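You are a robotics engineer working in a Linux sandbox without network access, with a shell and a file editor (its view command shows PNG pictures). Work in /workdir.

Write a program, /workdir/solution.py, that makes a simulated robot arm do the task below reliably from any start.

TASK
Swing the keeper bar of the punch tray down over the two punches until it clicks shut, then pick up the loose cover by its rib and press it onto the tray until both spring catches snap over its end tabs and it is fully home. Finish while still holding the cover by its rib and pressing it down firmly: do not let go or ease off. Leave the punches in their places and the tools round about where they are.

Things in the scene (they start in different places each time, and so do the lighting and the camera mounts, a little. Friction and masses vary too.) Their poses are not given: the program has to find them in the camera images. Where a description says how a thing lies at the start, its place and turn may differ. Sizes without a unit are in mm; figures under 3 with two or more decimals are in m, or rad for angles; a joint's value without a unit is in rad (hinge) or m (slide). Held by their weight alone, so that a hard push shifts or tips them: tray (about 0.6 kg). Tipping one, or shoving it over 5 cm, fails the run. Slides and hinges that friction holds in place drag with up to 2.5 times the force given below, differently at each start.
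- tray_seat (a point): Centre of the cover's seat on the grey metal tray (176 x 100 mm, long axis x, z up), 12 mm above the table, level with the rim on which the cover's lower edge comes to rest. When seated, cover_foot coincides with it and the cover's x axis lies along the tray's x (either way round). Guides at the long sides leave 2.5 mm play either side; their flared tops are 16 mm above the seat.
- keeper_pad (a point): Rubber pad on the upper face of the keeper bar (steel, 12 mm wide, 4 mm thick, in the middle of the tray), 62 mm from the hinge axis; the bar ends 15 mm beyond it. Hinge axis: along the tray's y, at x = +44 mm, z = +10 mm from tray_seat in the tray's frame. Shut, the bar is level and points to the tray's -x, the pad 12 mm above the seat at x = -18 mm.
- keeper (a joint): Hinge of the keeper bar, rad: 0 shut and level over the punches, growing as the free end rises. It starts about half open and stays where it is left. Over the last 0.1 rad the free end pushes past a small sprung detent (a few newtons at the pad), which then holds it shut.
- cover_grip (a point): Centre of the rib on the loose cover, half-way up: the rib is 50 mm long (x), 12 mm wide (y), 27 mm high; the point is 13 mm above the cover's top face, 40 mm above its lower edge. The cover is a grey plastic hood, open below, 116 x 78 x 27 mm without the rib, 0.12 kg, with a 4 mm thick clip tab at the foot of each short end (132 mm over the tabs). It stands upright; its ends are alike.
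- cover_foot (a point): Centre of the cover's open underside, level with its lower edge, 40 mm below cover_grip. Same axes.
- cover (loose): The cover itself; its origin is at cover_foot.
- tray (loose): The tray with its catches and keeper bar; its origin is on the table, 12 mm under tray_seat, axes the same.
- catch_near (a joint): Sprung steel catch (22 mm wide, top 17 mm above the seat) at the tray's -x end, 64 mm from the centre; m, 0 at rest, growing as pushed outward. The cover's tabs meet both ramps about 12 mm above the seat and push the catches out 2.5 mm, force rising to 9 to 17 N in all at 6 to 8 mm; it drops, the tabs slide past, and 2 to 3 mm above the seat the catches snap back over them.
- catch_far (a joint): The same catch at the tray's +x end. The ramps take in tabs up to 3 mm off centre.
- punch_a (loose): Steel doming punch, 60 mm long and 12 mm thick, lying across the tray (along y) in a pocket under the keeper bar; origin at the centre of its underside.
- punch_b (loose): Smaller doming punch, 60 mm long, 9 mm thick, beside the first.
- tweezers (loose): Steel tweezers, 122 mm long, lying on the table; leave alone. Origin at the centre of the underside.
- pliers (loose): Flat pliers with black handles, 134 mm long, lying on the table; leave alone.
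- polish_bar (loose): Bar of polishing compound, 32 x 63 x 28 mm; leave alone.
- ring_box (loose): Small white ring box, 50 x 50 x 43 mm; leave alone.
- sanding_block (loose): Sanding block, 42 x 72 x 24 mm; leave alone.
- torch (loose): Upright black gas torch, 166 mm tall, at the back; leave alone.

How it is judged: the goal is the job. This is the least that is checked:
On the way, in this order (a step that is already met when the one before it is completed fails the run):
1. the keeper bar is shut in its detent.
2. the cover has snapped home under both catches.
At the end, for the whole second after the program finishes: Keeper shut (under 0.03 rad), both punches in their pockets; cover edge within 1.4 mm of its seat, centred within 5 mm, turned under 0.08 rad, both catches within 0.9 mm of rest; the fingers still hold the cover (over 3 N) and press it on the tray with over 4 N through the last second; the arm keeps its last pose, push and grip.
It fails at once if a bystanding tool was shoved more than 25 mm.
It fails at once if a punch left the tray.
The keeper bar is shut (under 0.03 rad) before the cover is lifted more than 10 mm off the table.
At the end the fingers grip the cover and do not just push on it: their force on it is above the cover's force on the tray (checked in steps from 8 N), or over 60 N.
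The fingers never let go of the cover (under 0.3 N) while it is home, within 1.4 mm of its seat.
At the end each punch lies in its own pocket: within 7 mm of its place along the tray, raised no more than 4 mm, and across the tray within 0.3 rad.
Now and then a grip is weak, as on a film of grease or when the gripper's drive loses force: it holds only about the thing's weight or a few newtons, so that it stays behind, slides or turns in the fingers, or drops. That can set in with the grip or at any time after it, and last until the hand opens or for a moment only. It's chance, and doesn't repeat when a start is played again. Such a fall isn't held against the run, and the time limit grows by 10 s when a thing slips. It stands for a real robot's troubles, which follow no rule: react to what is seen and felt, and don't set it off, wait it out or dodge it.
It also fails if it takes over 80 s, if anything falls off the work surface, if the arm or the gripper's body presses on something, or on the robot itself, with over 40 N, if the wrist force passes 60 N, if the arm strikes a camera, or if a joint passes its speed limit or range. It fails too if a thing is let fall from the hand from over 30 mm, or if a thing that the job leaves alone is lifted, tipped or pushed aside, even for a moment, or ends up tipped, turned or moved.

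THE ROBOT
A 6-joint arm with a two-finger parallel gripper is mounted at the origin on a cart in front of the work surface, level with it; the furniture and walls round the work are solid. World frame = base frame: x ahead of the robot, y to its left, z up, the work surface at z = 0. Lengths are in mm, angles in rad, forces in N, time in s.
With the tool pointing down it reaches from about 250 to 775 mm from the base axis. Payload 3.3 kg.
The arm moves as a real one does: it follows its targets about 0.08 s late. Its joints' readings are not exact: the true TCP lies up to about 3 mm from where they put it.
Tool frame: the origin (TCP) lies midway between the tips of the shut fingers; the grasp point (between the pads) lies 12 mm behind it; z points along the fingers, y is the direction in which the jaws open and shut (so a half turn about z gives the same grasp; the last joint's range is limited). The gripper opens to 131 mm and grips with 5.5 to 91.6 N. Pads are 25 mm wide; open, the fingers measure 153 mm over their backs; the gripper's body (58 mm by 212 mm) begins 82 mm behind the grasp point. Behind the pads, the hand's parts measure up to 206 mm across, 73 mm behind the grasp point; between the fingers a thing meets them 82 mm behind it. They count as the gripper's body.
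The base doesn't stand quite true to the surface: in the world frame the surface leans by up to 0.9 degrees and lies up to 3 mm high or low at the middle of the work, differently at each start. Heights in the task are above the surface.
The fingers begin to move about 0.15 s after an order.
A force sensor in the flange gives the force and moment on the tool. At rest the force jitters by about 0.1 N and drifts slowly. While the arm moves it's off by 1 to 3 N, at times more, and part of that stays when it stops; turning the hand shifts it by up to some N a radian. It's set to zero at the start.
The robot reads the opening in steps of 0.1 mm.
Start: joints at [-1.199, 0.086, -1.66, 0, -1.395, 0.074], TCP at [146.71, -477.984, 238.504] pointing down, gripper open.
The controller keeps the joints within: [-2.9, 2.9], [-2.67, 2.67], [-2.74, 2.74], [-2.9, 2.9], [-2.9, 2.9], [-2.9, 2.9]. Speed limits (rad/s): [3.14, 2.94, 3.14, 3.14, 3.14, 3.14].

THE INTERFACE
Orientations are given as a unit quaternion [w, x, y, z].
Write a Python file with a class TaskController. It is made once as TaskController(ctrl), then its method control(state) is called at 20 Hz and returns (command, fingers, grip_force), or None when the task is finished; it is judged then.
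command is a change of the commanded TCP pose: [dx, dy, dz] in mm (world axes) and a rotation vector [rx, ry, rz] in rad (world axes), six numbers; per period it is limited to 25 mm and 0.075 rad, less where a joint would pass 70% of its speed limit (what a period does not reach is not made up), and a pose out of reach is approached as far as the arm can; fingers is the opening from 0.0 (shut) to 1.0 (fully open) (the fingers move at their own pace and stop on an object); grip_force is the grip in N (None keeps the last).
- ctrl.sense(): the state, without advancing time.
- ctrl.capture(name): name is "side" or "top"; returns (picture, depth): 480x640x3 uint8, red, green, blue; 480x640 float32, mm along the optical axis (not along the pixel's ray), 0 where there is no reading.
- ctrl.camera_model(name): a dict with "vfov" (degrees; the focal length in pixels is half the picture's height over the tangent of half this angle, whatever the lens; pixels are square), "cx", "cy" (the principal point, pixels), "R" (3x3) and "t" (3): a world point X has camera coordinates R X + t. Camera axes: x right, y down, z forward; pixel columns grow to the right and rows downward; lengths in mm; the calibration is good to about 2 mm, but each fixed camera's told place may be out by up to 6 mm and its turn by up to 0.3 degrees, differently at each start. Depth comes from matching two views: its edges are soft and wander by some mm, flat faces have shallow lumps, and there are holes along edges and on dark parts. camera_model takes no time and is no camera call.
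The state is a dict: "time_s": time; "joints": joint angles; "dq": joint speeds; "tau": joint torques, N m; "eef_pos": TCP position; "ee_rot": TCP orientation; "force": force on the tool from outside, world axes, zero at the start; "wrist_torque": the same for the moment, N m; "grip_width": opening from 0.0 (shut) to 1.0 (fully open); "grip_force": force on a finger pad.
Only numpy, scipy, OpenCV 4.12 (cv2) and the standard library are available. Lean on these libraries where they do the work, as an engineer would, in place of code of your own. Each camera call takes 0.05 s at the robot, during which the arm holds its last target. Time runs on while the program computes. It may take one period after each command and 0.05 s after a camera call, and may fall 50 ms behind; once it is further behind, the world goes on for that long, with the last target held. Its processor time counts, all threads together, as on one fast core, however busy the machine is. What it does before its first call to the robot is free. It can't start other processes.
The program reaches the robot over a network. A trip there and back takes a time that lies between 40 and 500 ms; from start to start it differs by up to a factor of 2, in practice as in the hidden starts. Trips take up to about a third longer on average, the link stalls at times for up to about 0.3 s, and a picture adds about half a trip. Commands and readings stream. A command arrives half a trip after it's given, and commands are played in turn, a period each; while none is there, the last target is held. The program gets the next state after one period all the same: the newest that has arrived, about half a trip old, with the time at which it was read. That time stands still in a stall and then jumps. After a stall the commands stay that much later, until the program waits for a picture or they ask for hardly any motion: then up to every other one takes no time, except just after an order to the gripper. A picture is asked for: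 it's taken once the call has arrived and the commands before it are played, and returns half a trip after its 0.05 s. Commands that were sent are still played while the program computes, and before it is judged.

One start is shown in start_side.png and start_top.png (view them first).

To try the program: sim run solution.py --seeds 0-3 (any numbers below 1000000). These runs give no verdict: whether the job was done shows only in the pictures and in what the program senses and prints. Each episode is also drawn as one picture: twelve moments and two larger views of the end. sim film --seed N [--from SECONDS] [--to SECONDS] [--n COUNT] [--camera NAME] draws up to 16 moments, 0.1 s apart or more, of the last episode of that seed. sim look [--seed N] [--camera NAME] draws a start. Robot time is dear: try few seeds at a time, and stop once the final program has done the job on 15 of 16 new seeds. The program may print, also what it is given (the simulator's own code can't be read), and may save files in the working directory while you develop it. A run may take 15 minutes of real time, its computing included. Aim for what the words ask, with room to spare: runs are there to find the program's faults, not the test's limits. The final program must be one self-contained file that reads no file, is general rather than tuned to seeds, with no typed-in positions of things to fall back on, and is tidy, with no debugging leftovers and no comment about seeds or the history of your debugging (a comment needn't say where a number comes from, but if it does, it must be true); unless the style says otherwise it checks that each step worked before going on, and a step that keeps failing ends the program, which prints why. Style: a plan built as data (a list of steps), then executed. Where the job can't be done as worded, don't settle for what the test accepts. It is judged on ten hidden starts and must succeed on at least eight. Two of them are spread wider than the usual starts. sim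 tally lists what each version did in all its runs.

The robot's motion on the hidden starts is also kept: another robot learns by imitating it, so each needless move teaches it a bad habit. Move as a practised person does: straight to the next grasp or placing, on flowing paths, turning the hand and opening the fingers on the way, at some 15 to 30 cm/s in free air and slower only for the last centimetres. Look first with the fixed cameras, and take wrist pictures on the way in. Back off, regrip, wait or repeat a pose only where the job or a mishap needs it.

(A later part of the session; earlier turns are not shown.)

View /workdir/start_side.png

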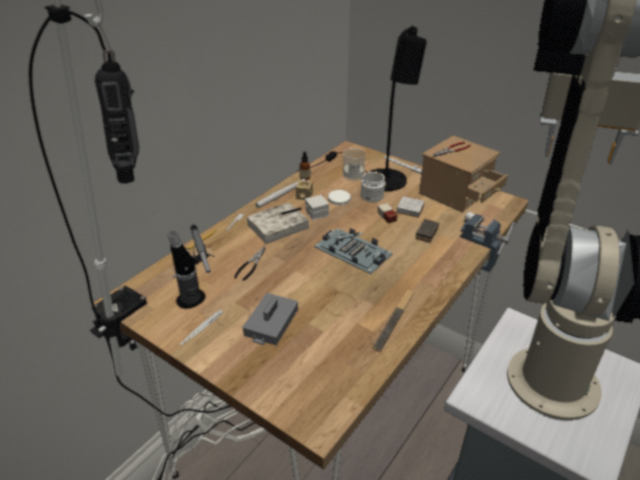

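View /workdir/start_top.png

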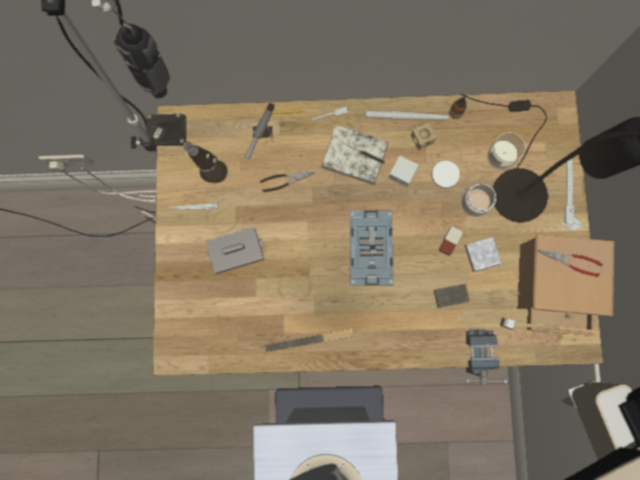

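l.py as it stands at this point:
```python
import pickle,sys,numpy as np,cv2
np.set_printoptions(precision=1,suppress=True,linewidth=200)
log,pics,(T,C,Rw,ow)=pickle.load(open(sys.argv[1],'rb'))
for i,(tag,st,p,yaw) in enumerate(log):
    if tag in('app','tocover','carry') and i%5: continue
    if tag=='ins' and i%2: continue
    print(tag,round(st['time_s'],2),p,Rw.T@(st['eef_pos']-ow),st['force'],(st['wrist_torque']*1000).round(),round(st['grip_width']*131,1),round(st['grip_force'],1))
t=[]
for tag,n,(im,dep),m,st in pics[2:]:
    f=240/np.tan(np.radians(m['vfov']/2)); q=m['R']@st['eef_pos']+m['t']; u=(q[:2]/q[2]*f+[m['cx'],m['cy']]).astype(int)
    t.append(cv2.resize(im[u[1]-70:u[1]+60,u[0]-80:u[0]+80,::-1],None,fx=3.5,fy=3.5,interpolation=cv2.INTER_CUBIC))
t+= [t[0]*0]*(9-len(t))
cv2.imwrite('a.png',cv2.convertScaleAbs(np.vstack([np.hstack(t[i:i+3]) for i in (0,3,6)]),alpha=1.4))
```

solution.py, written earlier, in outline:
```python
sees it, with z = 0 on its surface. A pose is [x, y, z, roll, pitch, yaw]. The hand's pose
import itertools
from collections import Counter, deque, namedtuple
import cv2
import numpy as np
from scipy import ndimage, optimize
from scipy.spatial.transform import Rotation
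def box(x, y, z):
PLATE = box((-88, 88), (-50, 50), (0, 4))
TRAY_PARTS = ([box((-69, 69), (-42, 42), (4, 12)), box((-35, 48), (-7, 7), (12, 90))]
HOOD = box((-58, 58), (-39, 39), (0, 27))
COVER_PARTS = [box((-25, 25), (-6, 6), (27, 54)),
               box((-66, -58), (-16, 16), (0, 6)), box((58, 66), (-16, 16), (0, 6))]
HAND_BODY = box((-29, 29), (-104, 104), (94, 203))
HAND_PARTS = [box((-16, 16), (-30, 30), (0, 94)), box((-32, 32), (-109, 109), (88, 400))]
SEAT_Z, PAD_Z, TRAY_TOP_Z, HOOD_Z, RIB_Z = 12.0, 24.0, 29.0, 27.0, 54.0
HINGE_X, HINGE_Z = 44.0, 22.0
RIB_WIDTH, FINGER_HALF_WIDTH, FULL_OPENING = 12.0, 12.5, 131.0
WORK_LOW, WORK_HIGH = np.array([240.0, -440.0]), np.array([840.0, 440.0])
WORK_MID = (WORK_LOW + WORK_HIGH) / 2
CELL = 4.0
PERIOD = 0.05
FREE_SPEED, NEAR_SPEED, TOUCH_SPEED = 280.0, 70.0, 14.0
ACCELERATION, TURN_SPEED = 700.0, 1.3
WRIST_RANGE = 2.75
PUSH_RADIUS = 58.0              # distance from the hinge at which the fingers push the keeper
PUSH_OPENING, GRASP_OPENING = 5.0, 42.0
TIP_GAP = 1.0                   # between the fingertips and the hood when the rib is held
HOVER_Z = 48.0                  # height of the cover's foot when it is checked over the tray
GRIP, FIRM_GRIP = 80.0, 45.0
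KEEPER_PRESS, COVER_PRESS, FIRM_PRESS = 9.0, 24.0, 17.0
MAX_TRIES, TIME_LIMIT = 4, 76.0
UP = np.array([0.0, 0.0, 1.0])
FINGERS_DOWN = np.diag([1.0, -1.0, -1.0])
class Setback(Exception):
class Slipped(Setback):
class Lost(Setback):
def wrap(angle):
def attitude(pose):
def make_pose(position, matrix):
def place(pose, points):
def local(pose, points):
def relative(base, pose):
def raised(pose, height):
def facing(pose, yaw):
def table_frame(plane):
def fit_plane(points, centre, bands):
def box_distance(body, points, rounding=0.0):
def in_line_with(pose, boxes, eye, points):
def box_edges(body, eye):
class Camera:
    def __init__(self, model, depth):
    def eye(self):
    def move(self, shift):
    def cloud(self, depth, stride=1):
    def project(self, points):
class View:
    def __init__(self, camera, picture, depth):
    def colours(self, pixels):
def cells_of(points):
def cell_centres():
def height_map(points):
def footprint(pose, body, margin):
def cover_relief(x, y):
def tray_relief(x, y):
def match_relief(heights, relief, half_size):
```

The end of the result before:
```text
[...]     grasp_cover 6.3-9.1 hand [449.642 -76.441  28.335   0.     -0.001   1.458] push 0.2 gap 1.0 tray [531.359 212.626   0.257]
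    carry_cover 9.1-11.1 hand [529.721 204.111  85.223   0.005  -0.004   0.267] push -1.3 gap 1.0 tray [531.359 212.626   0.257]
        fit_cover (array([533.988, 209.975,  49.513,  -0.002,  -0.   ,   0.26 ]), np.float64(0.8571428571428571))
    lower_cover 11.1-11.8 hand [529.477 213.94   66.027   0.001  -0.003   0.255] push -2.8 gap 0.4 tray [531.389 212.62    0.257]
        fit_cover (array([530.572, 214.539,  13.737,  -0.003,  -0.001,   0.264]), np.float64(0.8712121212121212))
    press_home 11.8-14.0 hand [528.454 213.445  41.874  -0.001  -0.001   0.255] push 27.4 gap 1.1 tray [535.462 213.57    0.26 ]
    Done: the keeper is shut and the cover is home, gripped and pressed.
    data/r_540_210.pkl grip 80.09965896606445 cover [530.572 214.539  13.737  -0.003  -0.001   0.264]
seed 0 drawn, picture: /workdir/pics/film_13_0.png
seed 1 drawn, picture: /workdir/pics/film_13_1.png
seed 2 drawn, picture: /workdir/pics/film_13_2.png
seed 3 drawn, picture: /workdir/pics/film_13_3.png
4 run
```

```bash
cd /workdir; cat > l.py <<'E'
import pickle,sys,numpy as np,cv2
np.set_printoptions(precision=1,suppress=True,linewidth=200)
log,pics=pickle.load(open(sys.argv[1],'rb'))
t0,t1=map(float,sys.argv[2:4]); n=int(sys.argv[4]) if len(sys.argv)>4 else 1
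print([(p[0],p[4]['time_s']) for p in pics])
for i,(tag,st,t,p) in enumerate(log):
    if t0<=st['time_s']<=t1 and i%n==0: print(tag[:6],round(st['time_s'],2),t[:3],p[:3],st['force'],(st['wrist_torque']*100).round()[:2],round(st['grip_width']*131,1),round(st['grip_force'],1))
E
python3 l.py data/r_540_210.pkl 10.7 15; python3 l.py data/r_540_210.pkl 4.5 9.3 2
```

View /workdir/pics/film_13_3.png

```text
[('survey', 0.1417), ('survey', 0.3833), ('shut_keeper', 6.2917), ('lower_cover', 11.3583), ('press_home', 14.0083)]
carry_ 10.71 [525.3 191.2  84. ] [507.4 126.5  85.8] [-0.1 -0.4 -2.4] [-4.  6.] 11.7 80.0
carry_ 10.76 [527.1 197.4  84. ] [511.2 139.7  85.9] [-1.5  0.2 -3.4] [-0.  7.] 11.7 80.0
carry_ 10.81 [528.6 203.   84. ] [515.1 152.8  85.9] [-1.9  1.4 -2.5] [3. 5.] 11.7 80.0
carry_ 10.85 [529.9 207.5  83.8] [518.1 163.2  85.9] [-0.1  1.5 -2.6] [7. 4.] 11.7 80.0
carry_ 10.91 [530.8 210.7  82.4] [521.9 176.4  85.7] [-1.5  0.2 -1.3] [8. 3.] 11.7 80.0
carry_ 10.96 [531.3 212.4  79.4] [524.6 185.9  85.6] [-1.6  1.1 -1.2] [12.  3.] 11.7 80.0
carry_ 11.01 [531.4 212.6  76.9] [526.8 193.4  85.5] [-0.2  1.  -1.9] [9. 3.] 11.7 80.0
carry_ 11.06 [531.4 212.6  76. ] [528.4 199.3  85.3] [-1.8  1.1 -0.7] [6. 4.] 11.7 80.0
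lower_ 11.36 [531.1 212.7  75.3] [530.9 211.   77. ] [-1.3 -0.  -2. ] [-0.  6.] 11.7 80.0
lower_ 11.47 [530.3 213.   73. ] [531.2 211.3  76.8] [-1.7 -0.  -1.5] [-1.  5.] 11.7 80.0
lower_ 11.52 [529.3 213.3  69.9] [531.3 211.6  76.9] [-1.3 -0.  -1.7] [-1.  5.] 11.7 80.0
lower_ 11.57 [528.6 213.5  66.6] [531.3 211.8  76.9] [-2.  -0.1 -1.5] [-1.  7.] 11.7 80.0
lower_ 11.62 [528.3 213.6  63.5] [531.8 212.4  76.8] [-1.5 -0.6 -1.1] [-4.  7.] 11.7 80.0
lower_ 11.67 [528.3 213.7  61.4] [532.5 213.2  76. ] [-0.7 -0.3 -0.7] [1. 1.] 11.7 80.0
lower_ 11.72 [528.3 213.7  59.8] [532.2 213.9  73.7] [-1.1  0.5 -0.7] [2. 1.] 11.7 80.0
lower_ 11.77 [528.3 213.7  58.4] [531.  214.1  70.1] [-1.5 -0.5 -1.1] [1. 6.] 11.7 80.0
press_ 11.82 [528.3 213.7  58.4] [529.5 213.9  66. ] [-1.9 -0.2 -2.8] [0. 9.] 11.7 80.0
press_ 11.87 [528.3 213.7  58.4] [528.4 213.6  62.6] [-0.6  0.1 -2.7] [-2. 10.] 11.7 80.0
press_ 11.92 [528.3 213.7  57.7] [527.9 213.4  60.2] [-0.8 -0.1 -1.8] [-3.  7.] 11.7 80.0
press_ 11.97 [528.3 213.7  57. ] [527.9 213.4  58.7] [-1.1 -0.  -2.2] [0. 5.] 11.7 80.0
press_ 12.02 [528.3 213.7  56.3] [528.  213.5  58.2] [-1.2 -0.1 -1.7] [1. 5.] 11.7 80.0
press_ 12.07 [528.3 213.7  55.6] [528.  213.5  58.2] [-1.5 -0.4 -1.4] [-1.  6.] 11.7 80.0
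press_ 12.12 [528.3 213.7  55.1] [528.3 213.6  58.1] [-1.3  0.1 -1.1] [-1.  6.] 11.7 80.0
press_ 12.17 [528.3 213.7  55. ] [528.7 213.8  58. ] [-1.1 -0.3 -1.4] [2. 5.] 11.7 80.0
press_ 12.22 [528.3 213.7  54.6] [528.9 213.8  57.6] [-1.6 -0.3 -1.1] [-1.  4.] 11.7 80.0
press_ 12.27 [528.3 213.7  53.9] [528.7 213.7  56.8] [-1.5 -0.1 -1. ] [-0.  6.] 11.7 80.0
press_ 12.32 [528.3 213.7  53.2] [528.5 213.6  56. ] [-1.4 -0.1 -1.7] [-1.  6.] 11.7 80.0
press_ 12.37 [528.3 213.7  52.5] [528.3 213.5  55.5] [-1.6 -0.4 -1.4] [-2.  8.] 11.7 80.0
press_ 12.41 [528.3 213.7  52.2] [528.3 213.5  55.2] [-1.2 -0.5 -1.1] [-1.  7.] 11.7 80.0
press_ 12.47 [528.3 213.7  51.6] [528.4 213.6  54.6] [-2.1 -0.6 -0.7] [-2. 16.] 11.7 80.0
press_ 12.52 [528.3 213.7  50.9] [528.2 213.5  53.9] [-3.5 -0.9  0.7] [-10.  44.] 11.7 80.0
press_ 12.57 [528.3 213.7  50.2] [528.  213.4  53.2] [-3.3 -0.6  0.6] [-11.  45.] 11.7 80.0
press_ 12.62 [528.3 213.7  49.7] [528.  213.4  52.7] [-3.  -0.7  2.9] [-13.  40.] 11.7 80.0
press_ 12.67 [528.3 213.7  49.3] [528.2 213.5  52.3] [-3.9 -0.9  3.7] [-18.  50.] 11.7 80.0
press_ 12.72 [528.3 213.7  48.9] [528.4 213.6  51.9] [-4.  -0.7  4.8] [-18.  48.] 11.7 80.0
press_ 12.77 [528.3 213.7  48.4] [528.6 213.7  51.4] [-3.7 -1.2  6.4] [-17.  42.] 11.7 80.0
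press_ 12.82 [528.3 213.7  48. ] [528.7 213.8  51. ] [-4.1 -0.9  7.3] [-17.  47.] 11.7 80.0
press_ 12.87 [528.3 213.7  47.7] [528.8 213.8  50.7] [-4.4 -1.   8.3] [-17.  49.] 11.7 80.0
press_ 12.92 [528.3 213.7  47.3] [528.9 213.8  50.3] [-3.4 -0.6  6.6] [-14.  45.] 11.7 80.0
press_ 12.97 [528.3 213.7  46.9] [528.9 213.9  49.9] [-4.3 -1.   7.4] [-14.  47.] 11.7 80.0
press_ 13.01 [528.3 213.7  46.5] [528.9 213.8  49.5] [-4.5 -0.8  6.9] [-10.  42.] 11.7 80.0
press_ 13.07 [528.3 213.7  46. ] [528.9 213.8  49. ] [-5.  -0.7  7.9] [-10.  36.] 11.7 80.0
press_ 13.12 [528.3 213.7  45.7] [528.9 213.8  48.7] [-5.4 -1.   7.8] [-13.  41.] 11.7 80.0
press_ 13.17 [528.3 213.7  45.4] [528.8 213.8  48.4] [-5.4 -1.   8.4] [-12.  44.] 11.7 80.0
press_ 13.22 [528.3 213.7  44.9] [528.7 213.8  47.9] [-4.1 -0.9  4.6] [-12.  46.] 11.7 80.0
press_ 13.27 [528.3 213.7  44.2] [528.5 213.7  47.1] [-3.7 -0.7  1.5] [-7. 48.] 11.7 80.0
press_ 13.32 [528.3 213.7  43.5] [528.4 213.7  46.4] [-3.1 -0.7  2. ] [-6. 38.] 11.7 80.0
press_ 13.37 [528.3 213.7  42.8] [528.3 213.6  45.8] [-2.5 -0.5  1.4] [-7. 31.] 11.7 80.0
press_ 13.42 [528.3 213.7  42.3] [528.3 213.6  45.3] [-2.9 -0.7  0.1] [-8. 26.] 11.7 80.0
press_ 13.47 [528.3 213.7  41.6] [528.2 213.6  44.6] [-2.6 -0.5 -2.1] [-6. 25.] 11.7 80.0
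press_ 13.52 [528.3 213.7  40.9] [527.9 213.4  43.6] [-3.3 -0.8 -6.9] [-9. 52.] 11.7 80.0
press_ 13.57 [528.3 213.7  40.2] [527.9 213.4  42.7] [-2.2 -0.  -2.5] [-1. 11.] 11.7 80.0
press_ 13.62 [528.3 213.7  39.5] [528.1 213.5  42.4] [-1.1 -1.6  3.7] [-20.  30.] 11.7 80.0
press_ 13.67 [528.3 213.7  39.2] [528.2 213.5  42.2] [-1.8 -1.1  7.5] [-13.  69.] 11.7 80.0
press_ 13.72 [528.3 213.7  39. ] [528.3 213.5  42. ] [-2.7 -2.1 11.6] [-23. 101.] 11.7 80.0
press_ 13.77 [528.3 213.7  38.9] [528.4 213.5  41.9] [-4.7 -3.3 19.7] [-33. 155.] 11.7 80.1
press_ 14.01 [528.3 213.7  38.9] [528.5 213.4  41.9] [-7.8 -3.2 27.4] [-37. 224.] 11.7 80.1
[('survey', 0.1417), ('survey', 0.3833), ('shut_keeper', 6.2917), ('lower_cover', 11.3583), ('press_home', 14.0083)]
shut_k 4.55 [531.7 212.7  37.8] [536.1 213.4  50.7] [-1.7  0.4  1.3] [ 0. 14.] 5.0 0.4
shut_k 4.65 [530.7 212.4  32.9] [533.9 212.9  45.8] [-1.9 -0.1  1.1] [-5. 17.] 5.0 0.4
shut_k 4.75 [530.2 212.3  29.8] [532.8 212.8  41.4] [-1.5 -0.4  1.3] [-5. 18.] 5.0 0.4
shut_k 4.85 [530.2 212.3  29.8] [531.6 212.5  36.1] [-2.4  0.4 -0. ] [-4. 24.] 5.0 0.4
shut_k 4.95 [530.2 212.3  29.3] [530.6 212.2  31.7] [-2.9  0.   0.1] [ 1. 23.] 5.0 0.4
shut_k 5.05 [530.2 212.3  28. ] [530.2 212.1  30.4] [-1.5  0.   0.1] [ 7. 12.] 5.0 0.4
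shut_k 5.15 [530.2 212.3  27.8] [530.4 212.1  30.2] [-1.9 -0.2  0.6] [ 0. 23.] 5.0 0.4
shut_k 5.25 [530.2 212.3  26.9] [530.6 212.3  29.3] [-2.7 -0.7  2.1] [-10.  40.] 5.0 1.2
shut_k 5.35 [530.2 212.3  26.2] [530.5 212.2  28.6] [-2.4 -0.3  2.8] [-9. 42.] 5.0 1.4
shut_k 5.45 [530.2 212.3  25.5] [530.4 212.2  27.9] [-2.7 -0.5  3.3] [-7. 48.] 5.0 1.4
shut_k 5.55 [530.2 212.3  24.3] [530.2 212.1  26.7] [-2.  -0.4  0.9] [-1. 33.] 5.0 0.7
shut_k 5.65 [530.2 212.3  23.5] [530.1 212.1  25.9] [-2.3 -0.1  1.5] [-2. 38.] 5.0 0.7
shut_k 5.75 [530.2 212.3  22.4] [530.1 212.1  24.8] [-2.2 -0.1  1.5] [-3. 36.] 5.0 0.6
shut_k 5.85 [530.2 212.3  21.4] [530.4 212.2  23.8] [-1.1 -0.1 -0.3] [-1.  5.] 5.0 0.0
shut_k 5.95 [530.2 212.3  20.6] [530.4 212.2  23. ] [-1.4  0.   0.6] [ 5. 12.] 5.0 0.4
shut_k 6.04 [530.2 212.3  19.9] [530.4 212.2  22.3] [-3.4  0.1  8.2] [10. 47.] 5.0 4.2
grasp_ 6.41 [532.6 213.1  24.5] [532.9 213.   23. ] [-6.3 -0.5 17.2] [ -4. 117.] 5.0 8.7
grasp_ 6.51 [532.6 213.1  34.7] [532.8 213.   23. ] [-6.4 -0.6 17.5] [ -5. 117.] 5.0 8.7
grasp_ 6.61 [532.3 212.2  51.3] [532.8 213.   23.1] [-4.7 -0.  12. ] [ 2. 83.] 5.0 6.5
grasp_ 6.71 [530.5 206.   68.1] [530.3 211.7  27.6] [-1.7  0.5 -3.1] [-0.  6.] 5.0 0.0
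grasp_ 6.81 [526.8 193.   79.8] [528.2 210.6  42.7] [-1.  -0.1 -1.3] [-1.  5.] 5.0 0.0
grasp_ 6.91 [522.  176.2  84.3] [528.7 208.4  62.3] [-1.4  0.4 -1.4] [ 7. 13.] 5.3 0.0
grasp_ 7.01 [516.6 157.4  85. ] [529.2 198.9  78.5] [0.7 0.8 0.6] [ 9. -1.] 21.1 0.0
grasp_ 7.11 [509.6 132.9  85.4] [525.  182.4  84.9] [0.5 1.1 0.3] [2. 3.] 38.6 0.0
grasp_ 7.21 [502.  106.5  85.8] [517.5 162.4  85.3] [-0.9  1.3 -0.7] [7. 3.] 41.5 0.0
grasp_ 7.31 [494.9  81.9  86.3] [509.8 138.3  84.9] [-1.6 -0.8 -1.3] [5. 2.] 41.9 0.0
grasp_ 7.32 [488.   57.8  86.7] [509.2 136.1  84.9] [-1.9 -0.2 -0.2] [3. 4.] 41.9 0.0
grasp_ 7.51 [480.8  32.7  87.1] [496.7  93.5  86.3] [-1.   0.6 -0.9] [ 7. 11.] 42.0 0.0
grasp_ 7.61 [473.2   6.2  87.6] [493.4  76.6  86.5] [-1.7  0.9  0.2] [10. -2.] 42.0 0.0
grasp_ 7.71 [465.8 -19.8  88. ] [485.8  52.   86.6] [-1.8 -1.  -0.6] [-0.  6.] 42.0 0.0
grasp_ 7.81 [459.8 -40.5  88.4] [478.3  26.2  87.2] [-2.5 -3.5  0.5] [0. 5.] 42.0 0.0
grasp_ 7.91 [455.4 -56.1  87.5] [470.9  -0.4  87.8] [-2.9 -0.9  0.5] [-2.  5.] 42.0 0.0
grasp_ 8.01 [451.7 -68.8  80.5] [463.7 -25.4  88.4] [-1.6 -2.1  0.2] [-9.  5.] 42.0 0.0
grasp_ 8.11 [449.9 -75.2  67.2] [458.3 -44.9  88.7] [-1.4 -2.2  1.3] [-8.  7.] 42.0 0.0
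grasp_ 8.21 [449.6 -76.2  52.6] [454.9 -59.7  86.9] [-3.1 -1.9 -1.2] [-5.  6.] 42.0 0.0
grasp_ 8.31 [449.6 -76.2  41.8] [453.3 -70.8  80.6] [-2.1 -2.   1.8] [-9.  6.] 42.0 0.0
grasp_ 8.41 [449.6 -76.2  34.9] [452.1 -75.8  67.1] [-1.7 -2.9  0.4] [-9.  7.] 42.0 0.0
grasp_ 8.51 [449.6 -76.2  28.9] [451.  -76.   52.1] [-0.8 -1.6 -0.6] [-2.  6.] 42.0 0.0
grasp_ 8.61 [449.6 -76.2  28. ] [450.2 -75.4  41.2] [-1.3 -1.2 -1. ] [-2.  6.] 42.0 0.0
grasp_ 8.71 [449.6 -76.2  28. ] [450.4 -75.6  34.1] [-1.2 -1.  -0.7] [-1.  4.] 42.0 0.0
grasp_ 8.81 [449.6 -76.2  28. ] [449.9 -75.9  29.2] [-1.5 -1.6 -0.8] [-1.  4.] 42.0 0.0
grasp_ 8.91 [449.6 -76.2  28. ] [449.5 -76.2  28.4] [-1.6 -1.2 -0.3] [-2.  4.] 42.0 0.0
grasp_ 9.01 [449.6 -76.2  28. ] [449.6 -76.4  28.3] [-1.5 -1.1 -0.4] [-3.  5.] 27.6 0.0
carry_ 9.11 [449.6 -76.2  29. ] [449.6 -76.4  28.3] [-1.1 -0.6  0.2] [3. 7.] 11.7 80.0
carry_ 9.2 [449.6 -76.2  35.6] [449.6 -76.4  28.3] [-1.4 -1.   0.2] [2. 9.] 11.7 80.0
```

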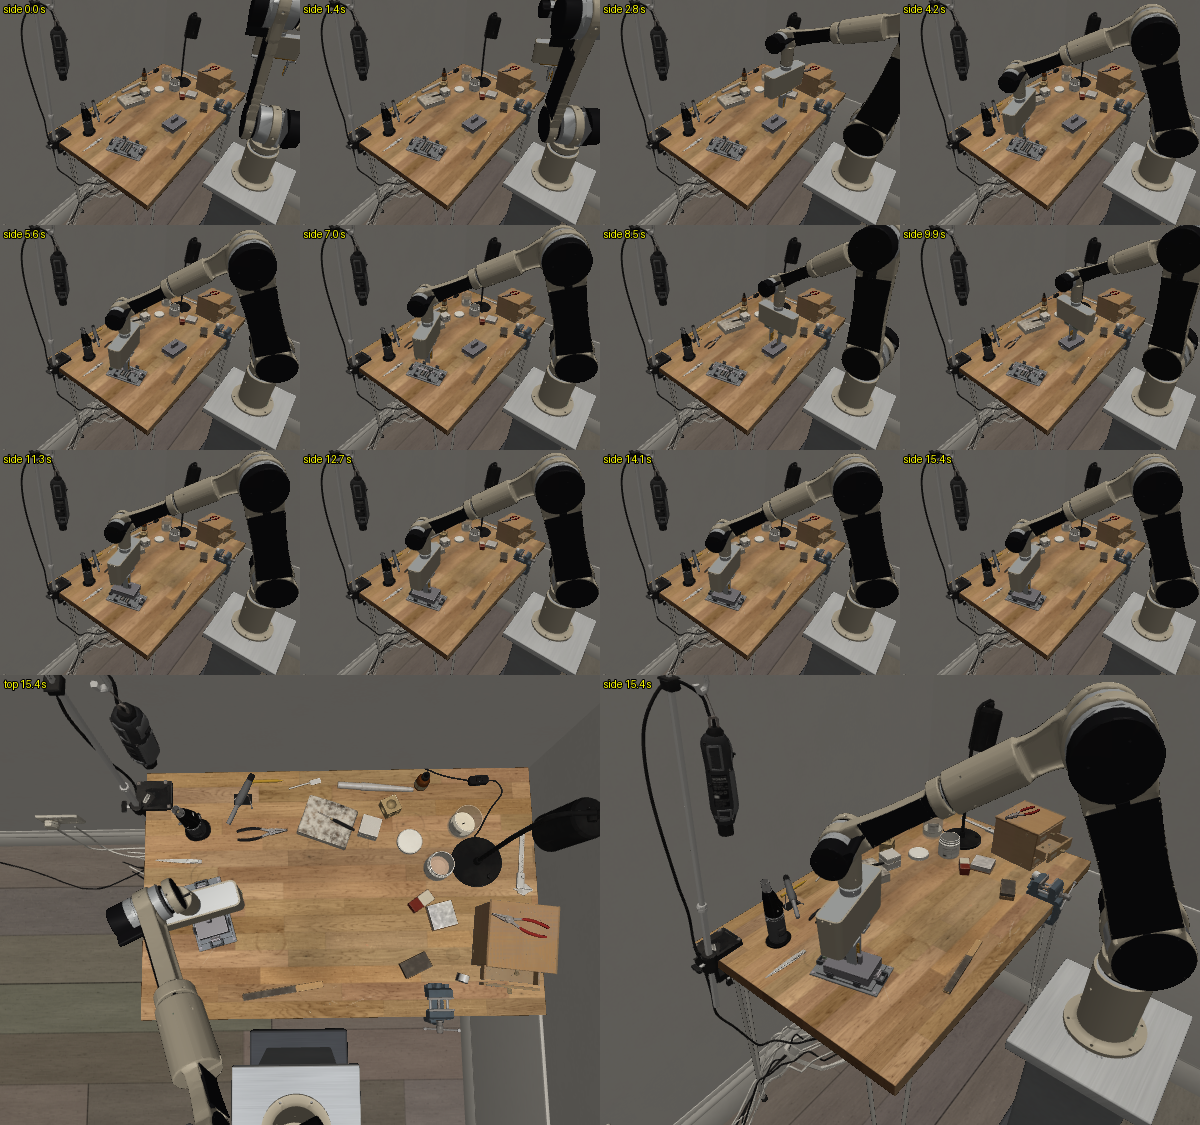

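```bash
cd /workdir; cat > t8.py <<'E'
import solution
from solution import *
import pickle,sys
np.set_printoptions(precision=3,suppress=True,linewidth=200)
tiles=[];fe=solution.fit_edges
def fe2(view,guess,spread,points,*a,**k):
    pose,q=fe(view,guess,spread,points,*a,**k); cur.append(view.camera.project(place(pose,points))); return pose,q
solution.fit_edges=fe2
for fn in sys.argv[1:]:
    log,pics=pickle.load(open(fn,'rb')); cam=Camera(pics[1][3],pics[1][2][1]); cur=[]
    v=View(cam,*pics[1][2]); g=log[-1][2]*[1,1,0,0,0,1]; tray,q=fit_outline(v,g,PLATE,TRAY_PARTS); print(fn,tray,q)
    for tag,n,x,m,st,R,o in pics[2:5]:
        a=Arm(); a.state=st; a.set_frame(pics[-1][5],pics[-1][6]); v=View(cam,*x); h=a.pose; cur=[]; hid=[(h,HAND_PARTS)]
        if tag!='shut_keeper':
            c,q=fit_cover(v,raised(h,-28),h,10); print('  cover',c,q,relative(h,c)); hid.append((c,[HOOD]+COVER_PARTS))
        print('  tray',*fit_outline(v,tray,PLATE,TRAY_PARTS,hid),'hand',sight_hand(v,h))
        c=(cam.project(tray[:3])-[55,50]).astype(int); S=5
        t=cv2.resize(cv2.convertScaleAbs(x[0][c[1]:c[1]+90,c[0]:c[0]+110,::-1],alpha=1.6),None,fx=S,fy=S,interpolation=cv2.INTER_CUBIC)
        for p in np.vstack(cur): cv2.circle(t,tuple(((p-c+.5)*S-.5).round().astype(int)),1,(0,255,0),-1)
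        tiles.append(t)
cv2.imwrite('a.png',np.vstack([np.hstack(tiles[i:i+3]) for i in range(0,len(tiles),3)]))
E
python3 t8.py data/r_540_210.pkl data/r_580_110.pkl data/r_540_-180.pkl data/r_500_240.pkl
```

View /workdir/a.png

```text
data/r_540_210.pkl [531.352 212.617   0.      0.     -0.      0.257] 1.0
  tray [531.359 212.627   0.      0.     -0.      0.257] 1.0 hand [-0.041 -0.002  1.378]
  cover [533.988 209.975  49.513  -0.002  -0.      0.26 ] 0.8571428571428571 [  2.743  -1.783 -27.435  -0.003  -0.001   0.006]
  tray [531.381 212.621   0.      0.     -0.      0.257] 1.0 hand [-0.635  0.321  4.397]
  cover [530.772 214.325  13.401  -0.003  -0.001   0.264] 0.8712121212121212 [  2.435   0.288 -28.475  -0.002  -0.      0.009]
  tray [535.471 213.564   0.     -0.     -0.      0.26 ] 1.0 hand [0.521 0.31  1.008]
data/r_580_110.pkl [577.444 108.124   0.     -0.      0.      0.135] 1.0
  tray [577.457 108.122   0.     -0.     -0.      0.135] 1.0 hand [0.094 0.007 2.112]
  cover [580.366 105.714  56.067  -0.001  -0.005   0.139] 0.8283582089552238 [  1.186  -1.634 -23.048  -0.002  -0.001   0.007]
  tray [577.646 108.164   0.     -0.      0.      0.136] 1.0 hand [-0.449 -1.414  6.223]
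  cover [579.299 108.08   12.283  -0.003  -0.002   0.145] 0.8656716417910447 [  2.297  -1.536 -27.532  -0.003   0.      0.012]
  tray [581.052 108.547   0.     -0.      0.      0.14 ] 1.0 hand [ 0.341 -0.614  2.159]
data/r_540_-180.pkl [ 536.116 -181.582   -0.      -0.       0.       0.267] 1.0
  tray [ 536.035 -181.607   -0.      -0.       0.       0.267] 1.0 hand [ 0.019 -0.004  0.483]
  cover [ 535.616 -181.126   55.66     0.001   -0.003    0.264] 0.8041958041958042 [ -2.274   0.434 -23.183   0.001   0.001  -0.003]
  tray [ 536.118 -181.621   -0.      -0.       0.       0.266] 1.0 hand [-0.488 -0.49   4.785]
  cover [ 537.686 -184.577   11.869   -0.002    0.001    0.268] 0.8 [ -1.109  -2.324 -28.191  -0.002   0.001   0.   ]
  tray [ 535.511 -183.818   -0.      -0.       0.       0.277] 1.0 hand [ 0.992 -0.129  0.25 ]
data/r_500_240.pkl [501.055 237.86   -0.      0.     -0.     -0.243] 1.0
  tray [501.487 237.632  -0.      0.     -0.     -0.242] 1.0 hand [ 0.008 -0.003  1.781]
  cover [498.861 236.414  49.952  -0.005   0.001  -0.231] 0.8947368421052632 [ -2.015  -2.022 -27.144  -0.004   0.001   0.011]
  tray [501.611 237.532  -0.      0.     -0.     -0.243] 1.0 hand [-0.655 -0.496  4.102]
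  cover [502.359 239.205  11.047  -0.004  -0.001  -0.238] 0.6692307692307692 [ -1.947  -0.041 -28.226  -0.004  -0.      0.01 ]
  tray [504.255 236.541  -0.      0.     -0.     -0.241] 1.0 hand [-0.285  0.025  1.064]
```

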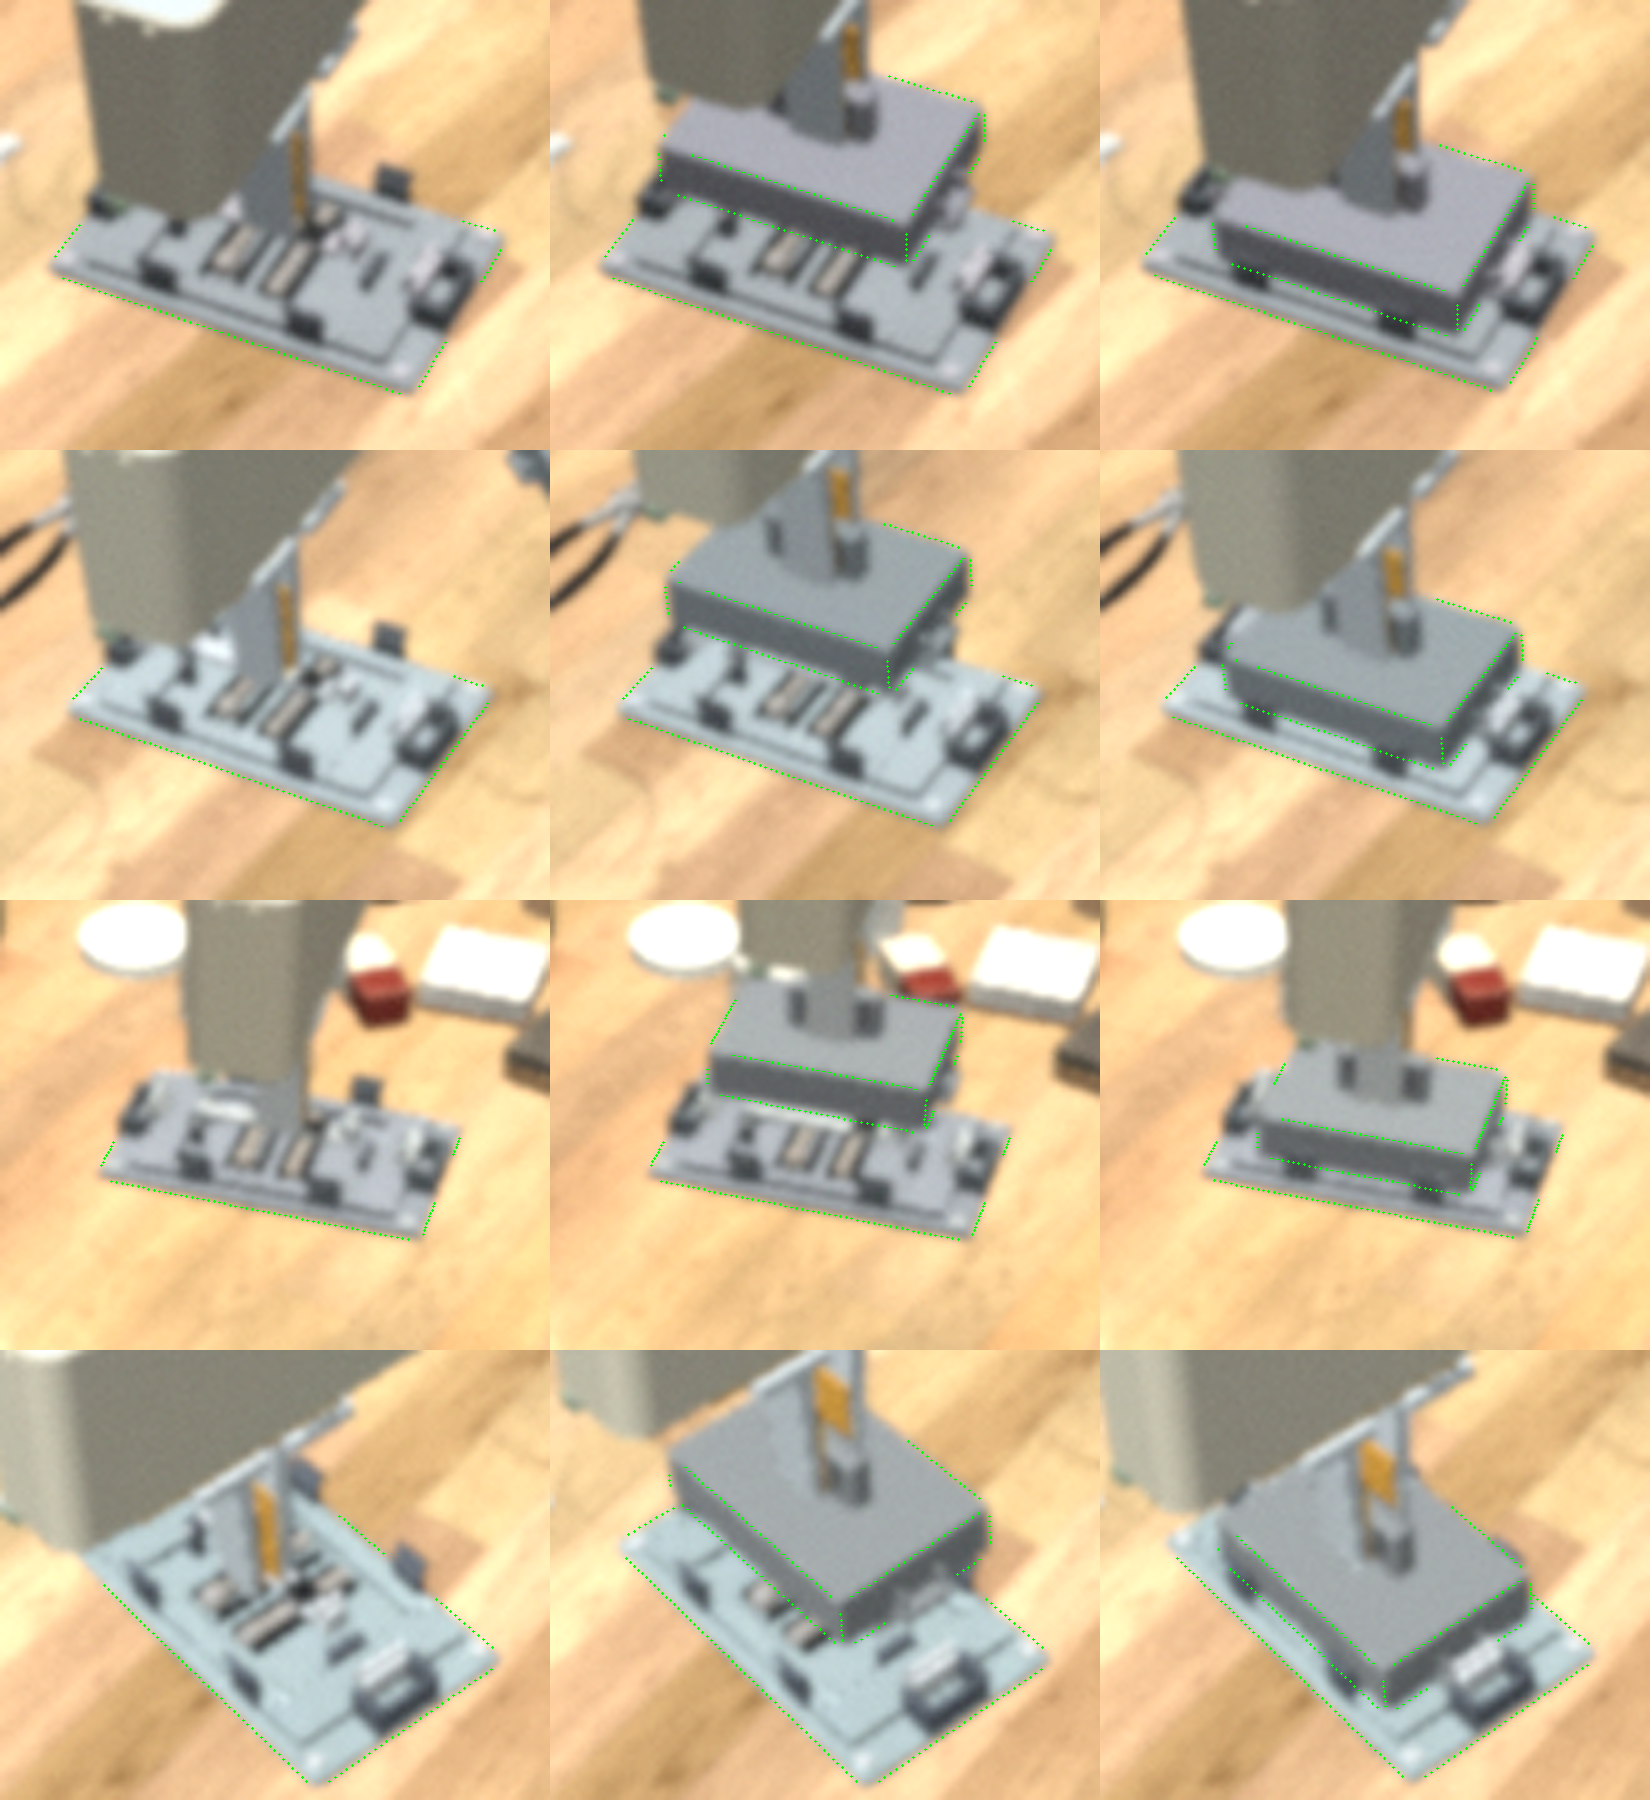

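```bash
cd /workdir; cat > t9.py <<'E'
from solution import *
import pickle
np.set_printoptions(precision=2,suppress=True,linewidth=200)
co=pickle.load(open('coarse.pkl','rb'))
res={}
for k in range(8):
  d=pickle.load(open(f'data/g{k}.pkl','rb'))
  for j in (0,1):
    V=[View(Camera(d[n+'_m'],d[n][j][1]),*d[n][j]) for n in ('top','side')]
    g=lambda c:np.array([c[1],c[2],0,0,0,wrap(c[3])])
    C=[fit_outline(v,g(co[k][0]),HOOD,COVER_PARTS)[0] for v in V]
    for z in ((0,4),(2,6),(1,5),(3,6)):
        T=[fit_outline(v,g(co[k][1]),box((-88,88),(-50,50),z),TRAY_PARTS)[0] for v in V]
        res.setdefault(z,[]).append(((T[1]-T[0])-(C[1]-C[0]))[:2])
    p,q=fit_cover(V[1],C[1],np.array([0,0,500,0,0,0.]),10)
    res.setdefault('held',[]).append(np.r_[(p-C[1])[:3],(p-C[1])[3:]*100,q])
    pts=local(C[1],V[1].points); res.setdefault('dz',[]).append(np.median(pts[(abs(pts[:,0])<50)&(abs(pts[:,1])<32)&(abs(pts[:,2]-27)<8),2]))
    for i in (0,1):
        pts=local(T[i],V[i].points); res.setdefault('plate%d'%i,[]).append(np.median(pts[(abs(pts[:,0])<34)&(pts[:,0]<-24)&(abs(pts[:,1])<26)&(abs(pts[:,1])>14),2]))
for k,v in res.items(): print(k,np.mean(v,0),np.std(v,0))
E
python3 t9.py; for f in 580_110 500_240; do python3 l.py data/r_$f.pkl 11.5 15 2; done
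```

```text
(0, 4) [ 0.5 -1.6] [1.15 0.5 ]
(2, 6) [-0.53  0.22] [1.14 0.59]
(1, 5) [-0.02 -0.68] [1.17 0.53]
(3, 6) [-0.95  0.91] [1.12 0.68]
held [-0.21  0.29 -0.01 -0.02 -0.16  0.04  0.91] [0.54 0.53 0.35 0.18 0.46 0.32 0.07]
dz 27.264484157249562 0.9754997767702802
plate0 5.5192625793293555 1.2299057826741326
plate1 8.841051760878706 3.3786589637153717
[('survey', 0.15), ('survey', 0.4083), ('shut_keeper', 5.6917), ('lower_cover', 10.375), ('press_home', 13.1083)]
press_ 11.55 [576.3 109.6  48. ] [576.2 109.4  51. ] [-7.3 -2.9  1.6] [-16.  56.] 11.7 80.0
press_ 11.65 [576.3 109.6  47.2] [576.6 109.4  50.2] [-7.5 -3.2  4.7] [-18.  56.] 11.7 80.0
press_ 11.75 [576.3 109.6  46.3] [576.9 109.5  49.3] [-7.1 -3.8  6.3] [-18.  54.] 11.7 80.0
press_ 11.85 [576.3 109.6  45.7] [577.  109.5  48.7] [-7.6 -3.6  7.5] [-17.  58.] 11.7 80.0
press_ 11.95 [576.3 109.6  45. ] [577.1 109.5  48. ] [-7.1 -3.6  8.5] [-19.  62.] 11.7 80.0
press_ 12.05 [576.3 109.6  44.4] [577.2 109.5  47.4] [-8.2 -3.5  8.2] [-17.  48.] 11.7 80.0
press_ 12.15 [576.3 109.6  43.7] [577.1 109.5  46.7] [-7.1 -3.4  4.7] [-16.  44.] 11.7 80.0
press_ 12.25 [576.3 109.6  42.4] [576.7 109.4  45.4] [-6.6 -2.5  1.3] [-13.  47.] 11.7 80.0
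press_ 12.35 [576.3 109.6  41.2] [576.5 109.3  44.2] [-6.  -2.7  1.2] [-13.  34.] 11.7 80.0
press_ 12.45 [576.3 109.6  40.2] [576.5 109.3  43.2] [-6.7 -2.9  0.8] [-13.  33.] 11.7 80.0
press_ 12.55 [576.3 109.6  38.8] [575.9 109.2  41.3] [-7.9 -2.7 -5.4] [-21.  93.] 11.7 80.0
press_ 12.65 [576.3 109.6  37.4] [575.9 109.1  40.2] [-5.3 -2.7 -1.3] [-10.  20.] 11.7 80.0
press_ 12.75 [576.3 109.6  36.8] [576.3 109.2  39.8] [-8.  -4.4 12.6] [-28. 103.] 11.7 80.0
press_ 12.85 [576.3 109.6  36.8] [576.4 109.2  39.8] [-10.4  -4.1  21.3] [-20. 156.] 11.7 80.0
[('survey', 0.15), ('survey', 0.3333), ('shut_keeper', 6.2083), ('lower_cover', 11.0667), ('press_home', 13.9333)]
press_ 11.53 [504.1 239.   58.1] [504.7 239.4  65.8] [ 0.4  1.1 -2. ] [-1. -2.] 11.7 79.9
press_ 11.63 [504.1 239.   57.4] [503.7 238.8  59.5] [-0.2  1.3 -1.8] [-5.  3.] 11.7 79.9
press_ 11.72 [504.1 239.   56. ] [503.5 238.7  57.7] [ 0.1  0.6 -1. ] [-4.  3.] 11.7 79.9
press_ 11.83 [504.1 239.   54.6] [503.9 238.9  57.6] [ 0.2  0.4 -0.5] [-4.  4.] 11.7 79.9
press_ 11.93 [504.1 239.   54.3] [504.5 239.2  57.3] [ 0.3  1.  -0.2] [-3.  1.] 11.7 79.9
press_ 12.03 [504.1 239.   52.9] [504.3 239.1  55.8] [ 0.4  0.7 -0.9] [-3.  2.] 11.7 79.9
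press_ 12.13 [504.1 239.   51.8] [504.  238.9  54.8] [ 0.1  1.  -1.4] [-3.  3.] 11.7 79.9
press_ 12.23 [504.1 239.   50.7] [504.2 239.   53.7] [ 0.7  0.6 -0.6] [-3.  1.] 11.7 79.9
press_ 12.33 [504.1 239.   49.3] [504.1 238.9  52.3] [ 0.4  0.9 -0.9] [-3.  2.] 11.7 79.9
press_ 12.43 [504.1 239.   48.2] [503.9 238.8  51.2] [-1.9  1.3  1.1] [ 7. 37.] 11.7 79.9
press_ 12.53 [504.1 239.   47.1] [504.  238.9  50.1] [-1.3  0.6  3.6] [-6. 30.] 11.7 79.9
press_ 12.63 [504.1 239.   46.3] [504.4 239.   49.3] [-1.6  0.   5.9] [-12.  32.] 11.7 79.9
press_ 12.73 [504.1 239.   45.4] [504.6 239.1  48.4] [-1.6  0.8  7.2] [-0. 36.] 11.7 79.9
press_ 12.82 [504.1 239.   44.7] [504.7 239.2  47.7] [-2.1  1.   9.1] [-3. 43.] 11.7 79.9
press_ 12.93 [504.1 239.   44. ] [504.9 239.3  47. ] [-2.6  0.6  9.4] [-6. 33.] 11.7 79.9
press_ 13.03 [504.1 239.   43.2] [504.8 239.3  46.2] [-2.2  1.9  4.6] [14. 33.] 11.7 79.9
press_ 13.13 [504.1 239.   41.9] [504.5 239.   44.9] [-1.2  1.9  1.8] [20. 27.] 11.7 79.9
press_ 13.23 [504.1 239.   40.7] [504.2 238.8  43.7] [-0.8  1.5  1.6] [ 7. 15.] 11.7 79.9
press_ 13.33 [504.1 239.   39.5] [504.1 238.8  42.5] [-0.9  1.4  0. ] [ 3. 10.] 11.7 79.9
press_ 13.43 [504.1 239.   38.1] [503.6 238.5  40.7] [-3.5  1.6 -4.4] [13. 49.] 11.7 79.9
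press_ 13.53 [504.1 239.   36.7] [503.8 238.6  39.5] [-0.4  0.9  0.7] [-9. 16.] 11.7 79.9
press_ 13.63 [504.1 239.   36.3] [503.9 238.6  39.3] [-3.  -0.7 18. ] [-27.  96.] 11.7 79.9
press_ 13.93 [504.1 239.   36.2] [504.2 238.8  39.3] [-7.2 -2.3 31.8] [-56. 186.] 11.7 79.9
```

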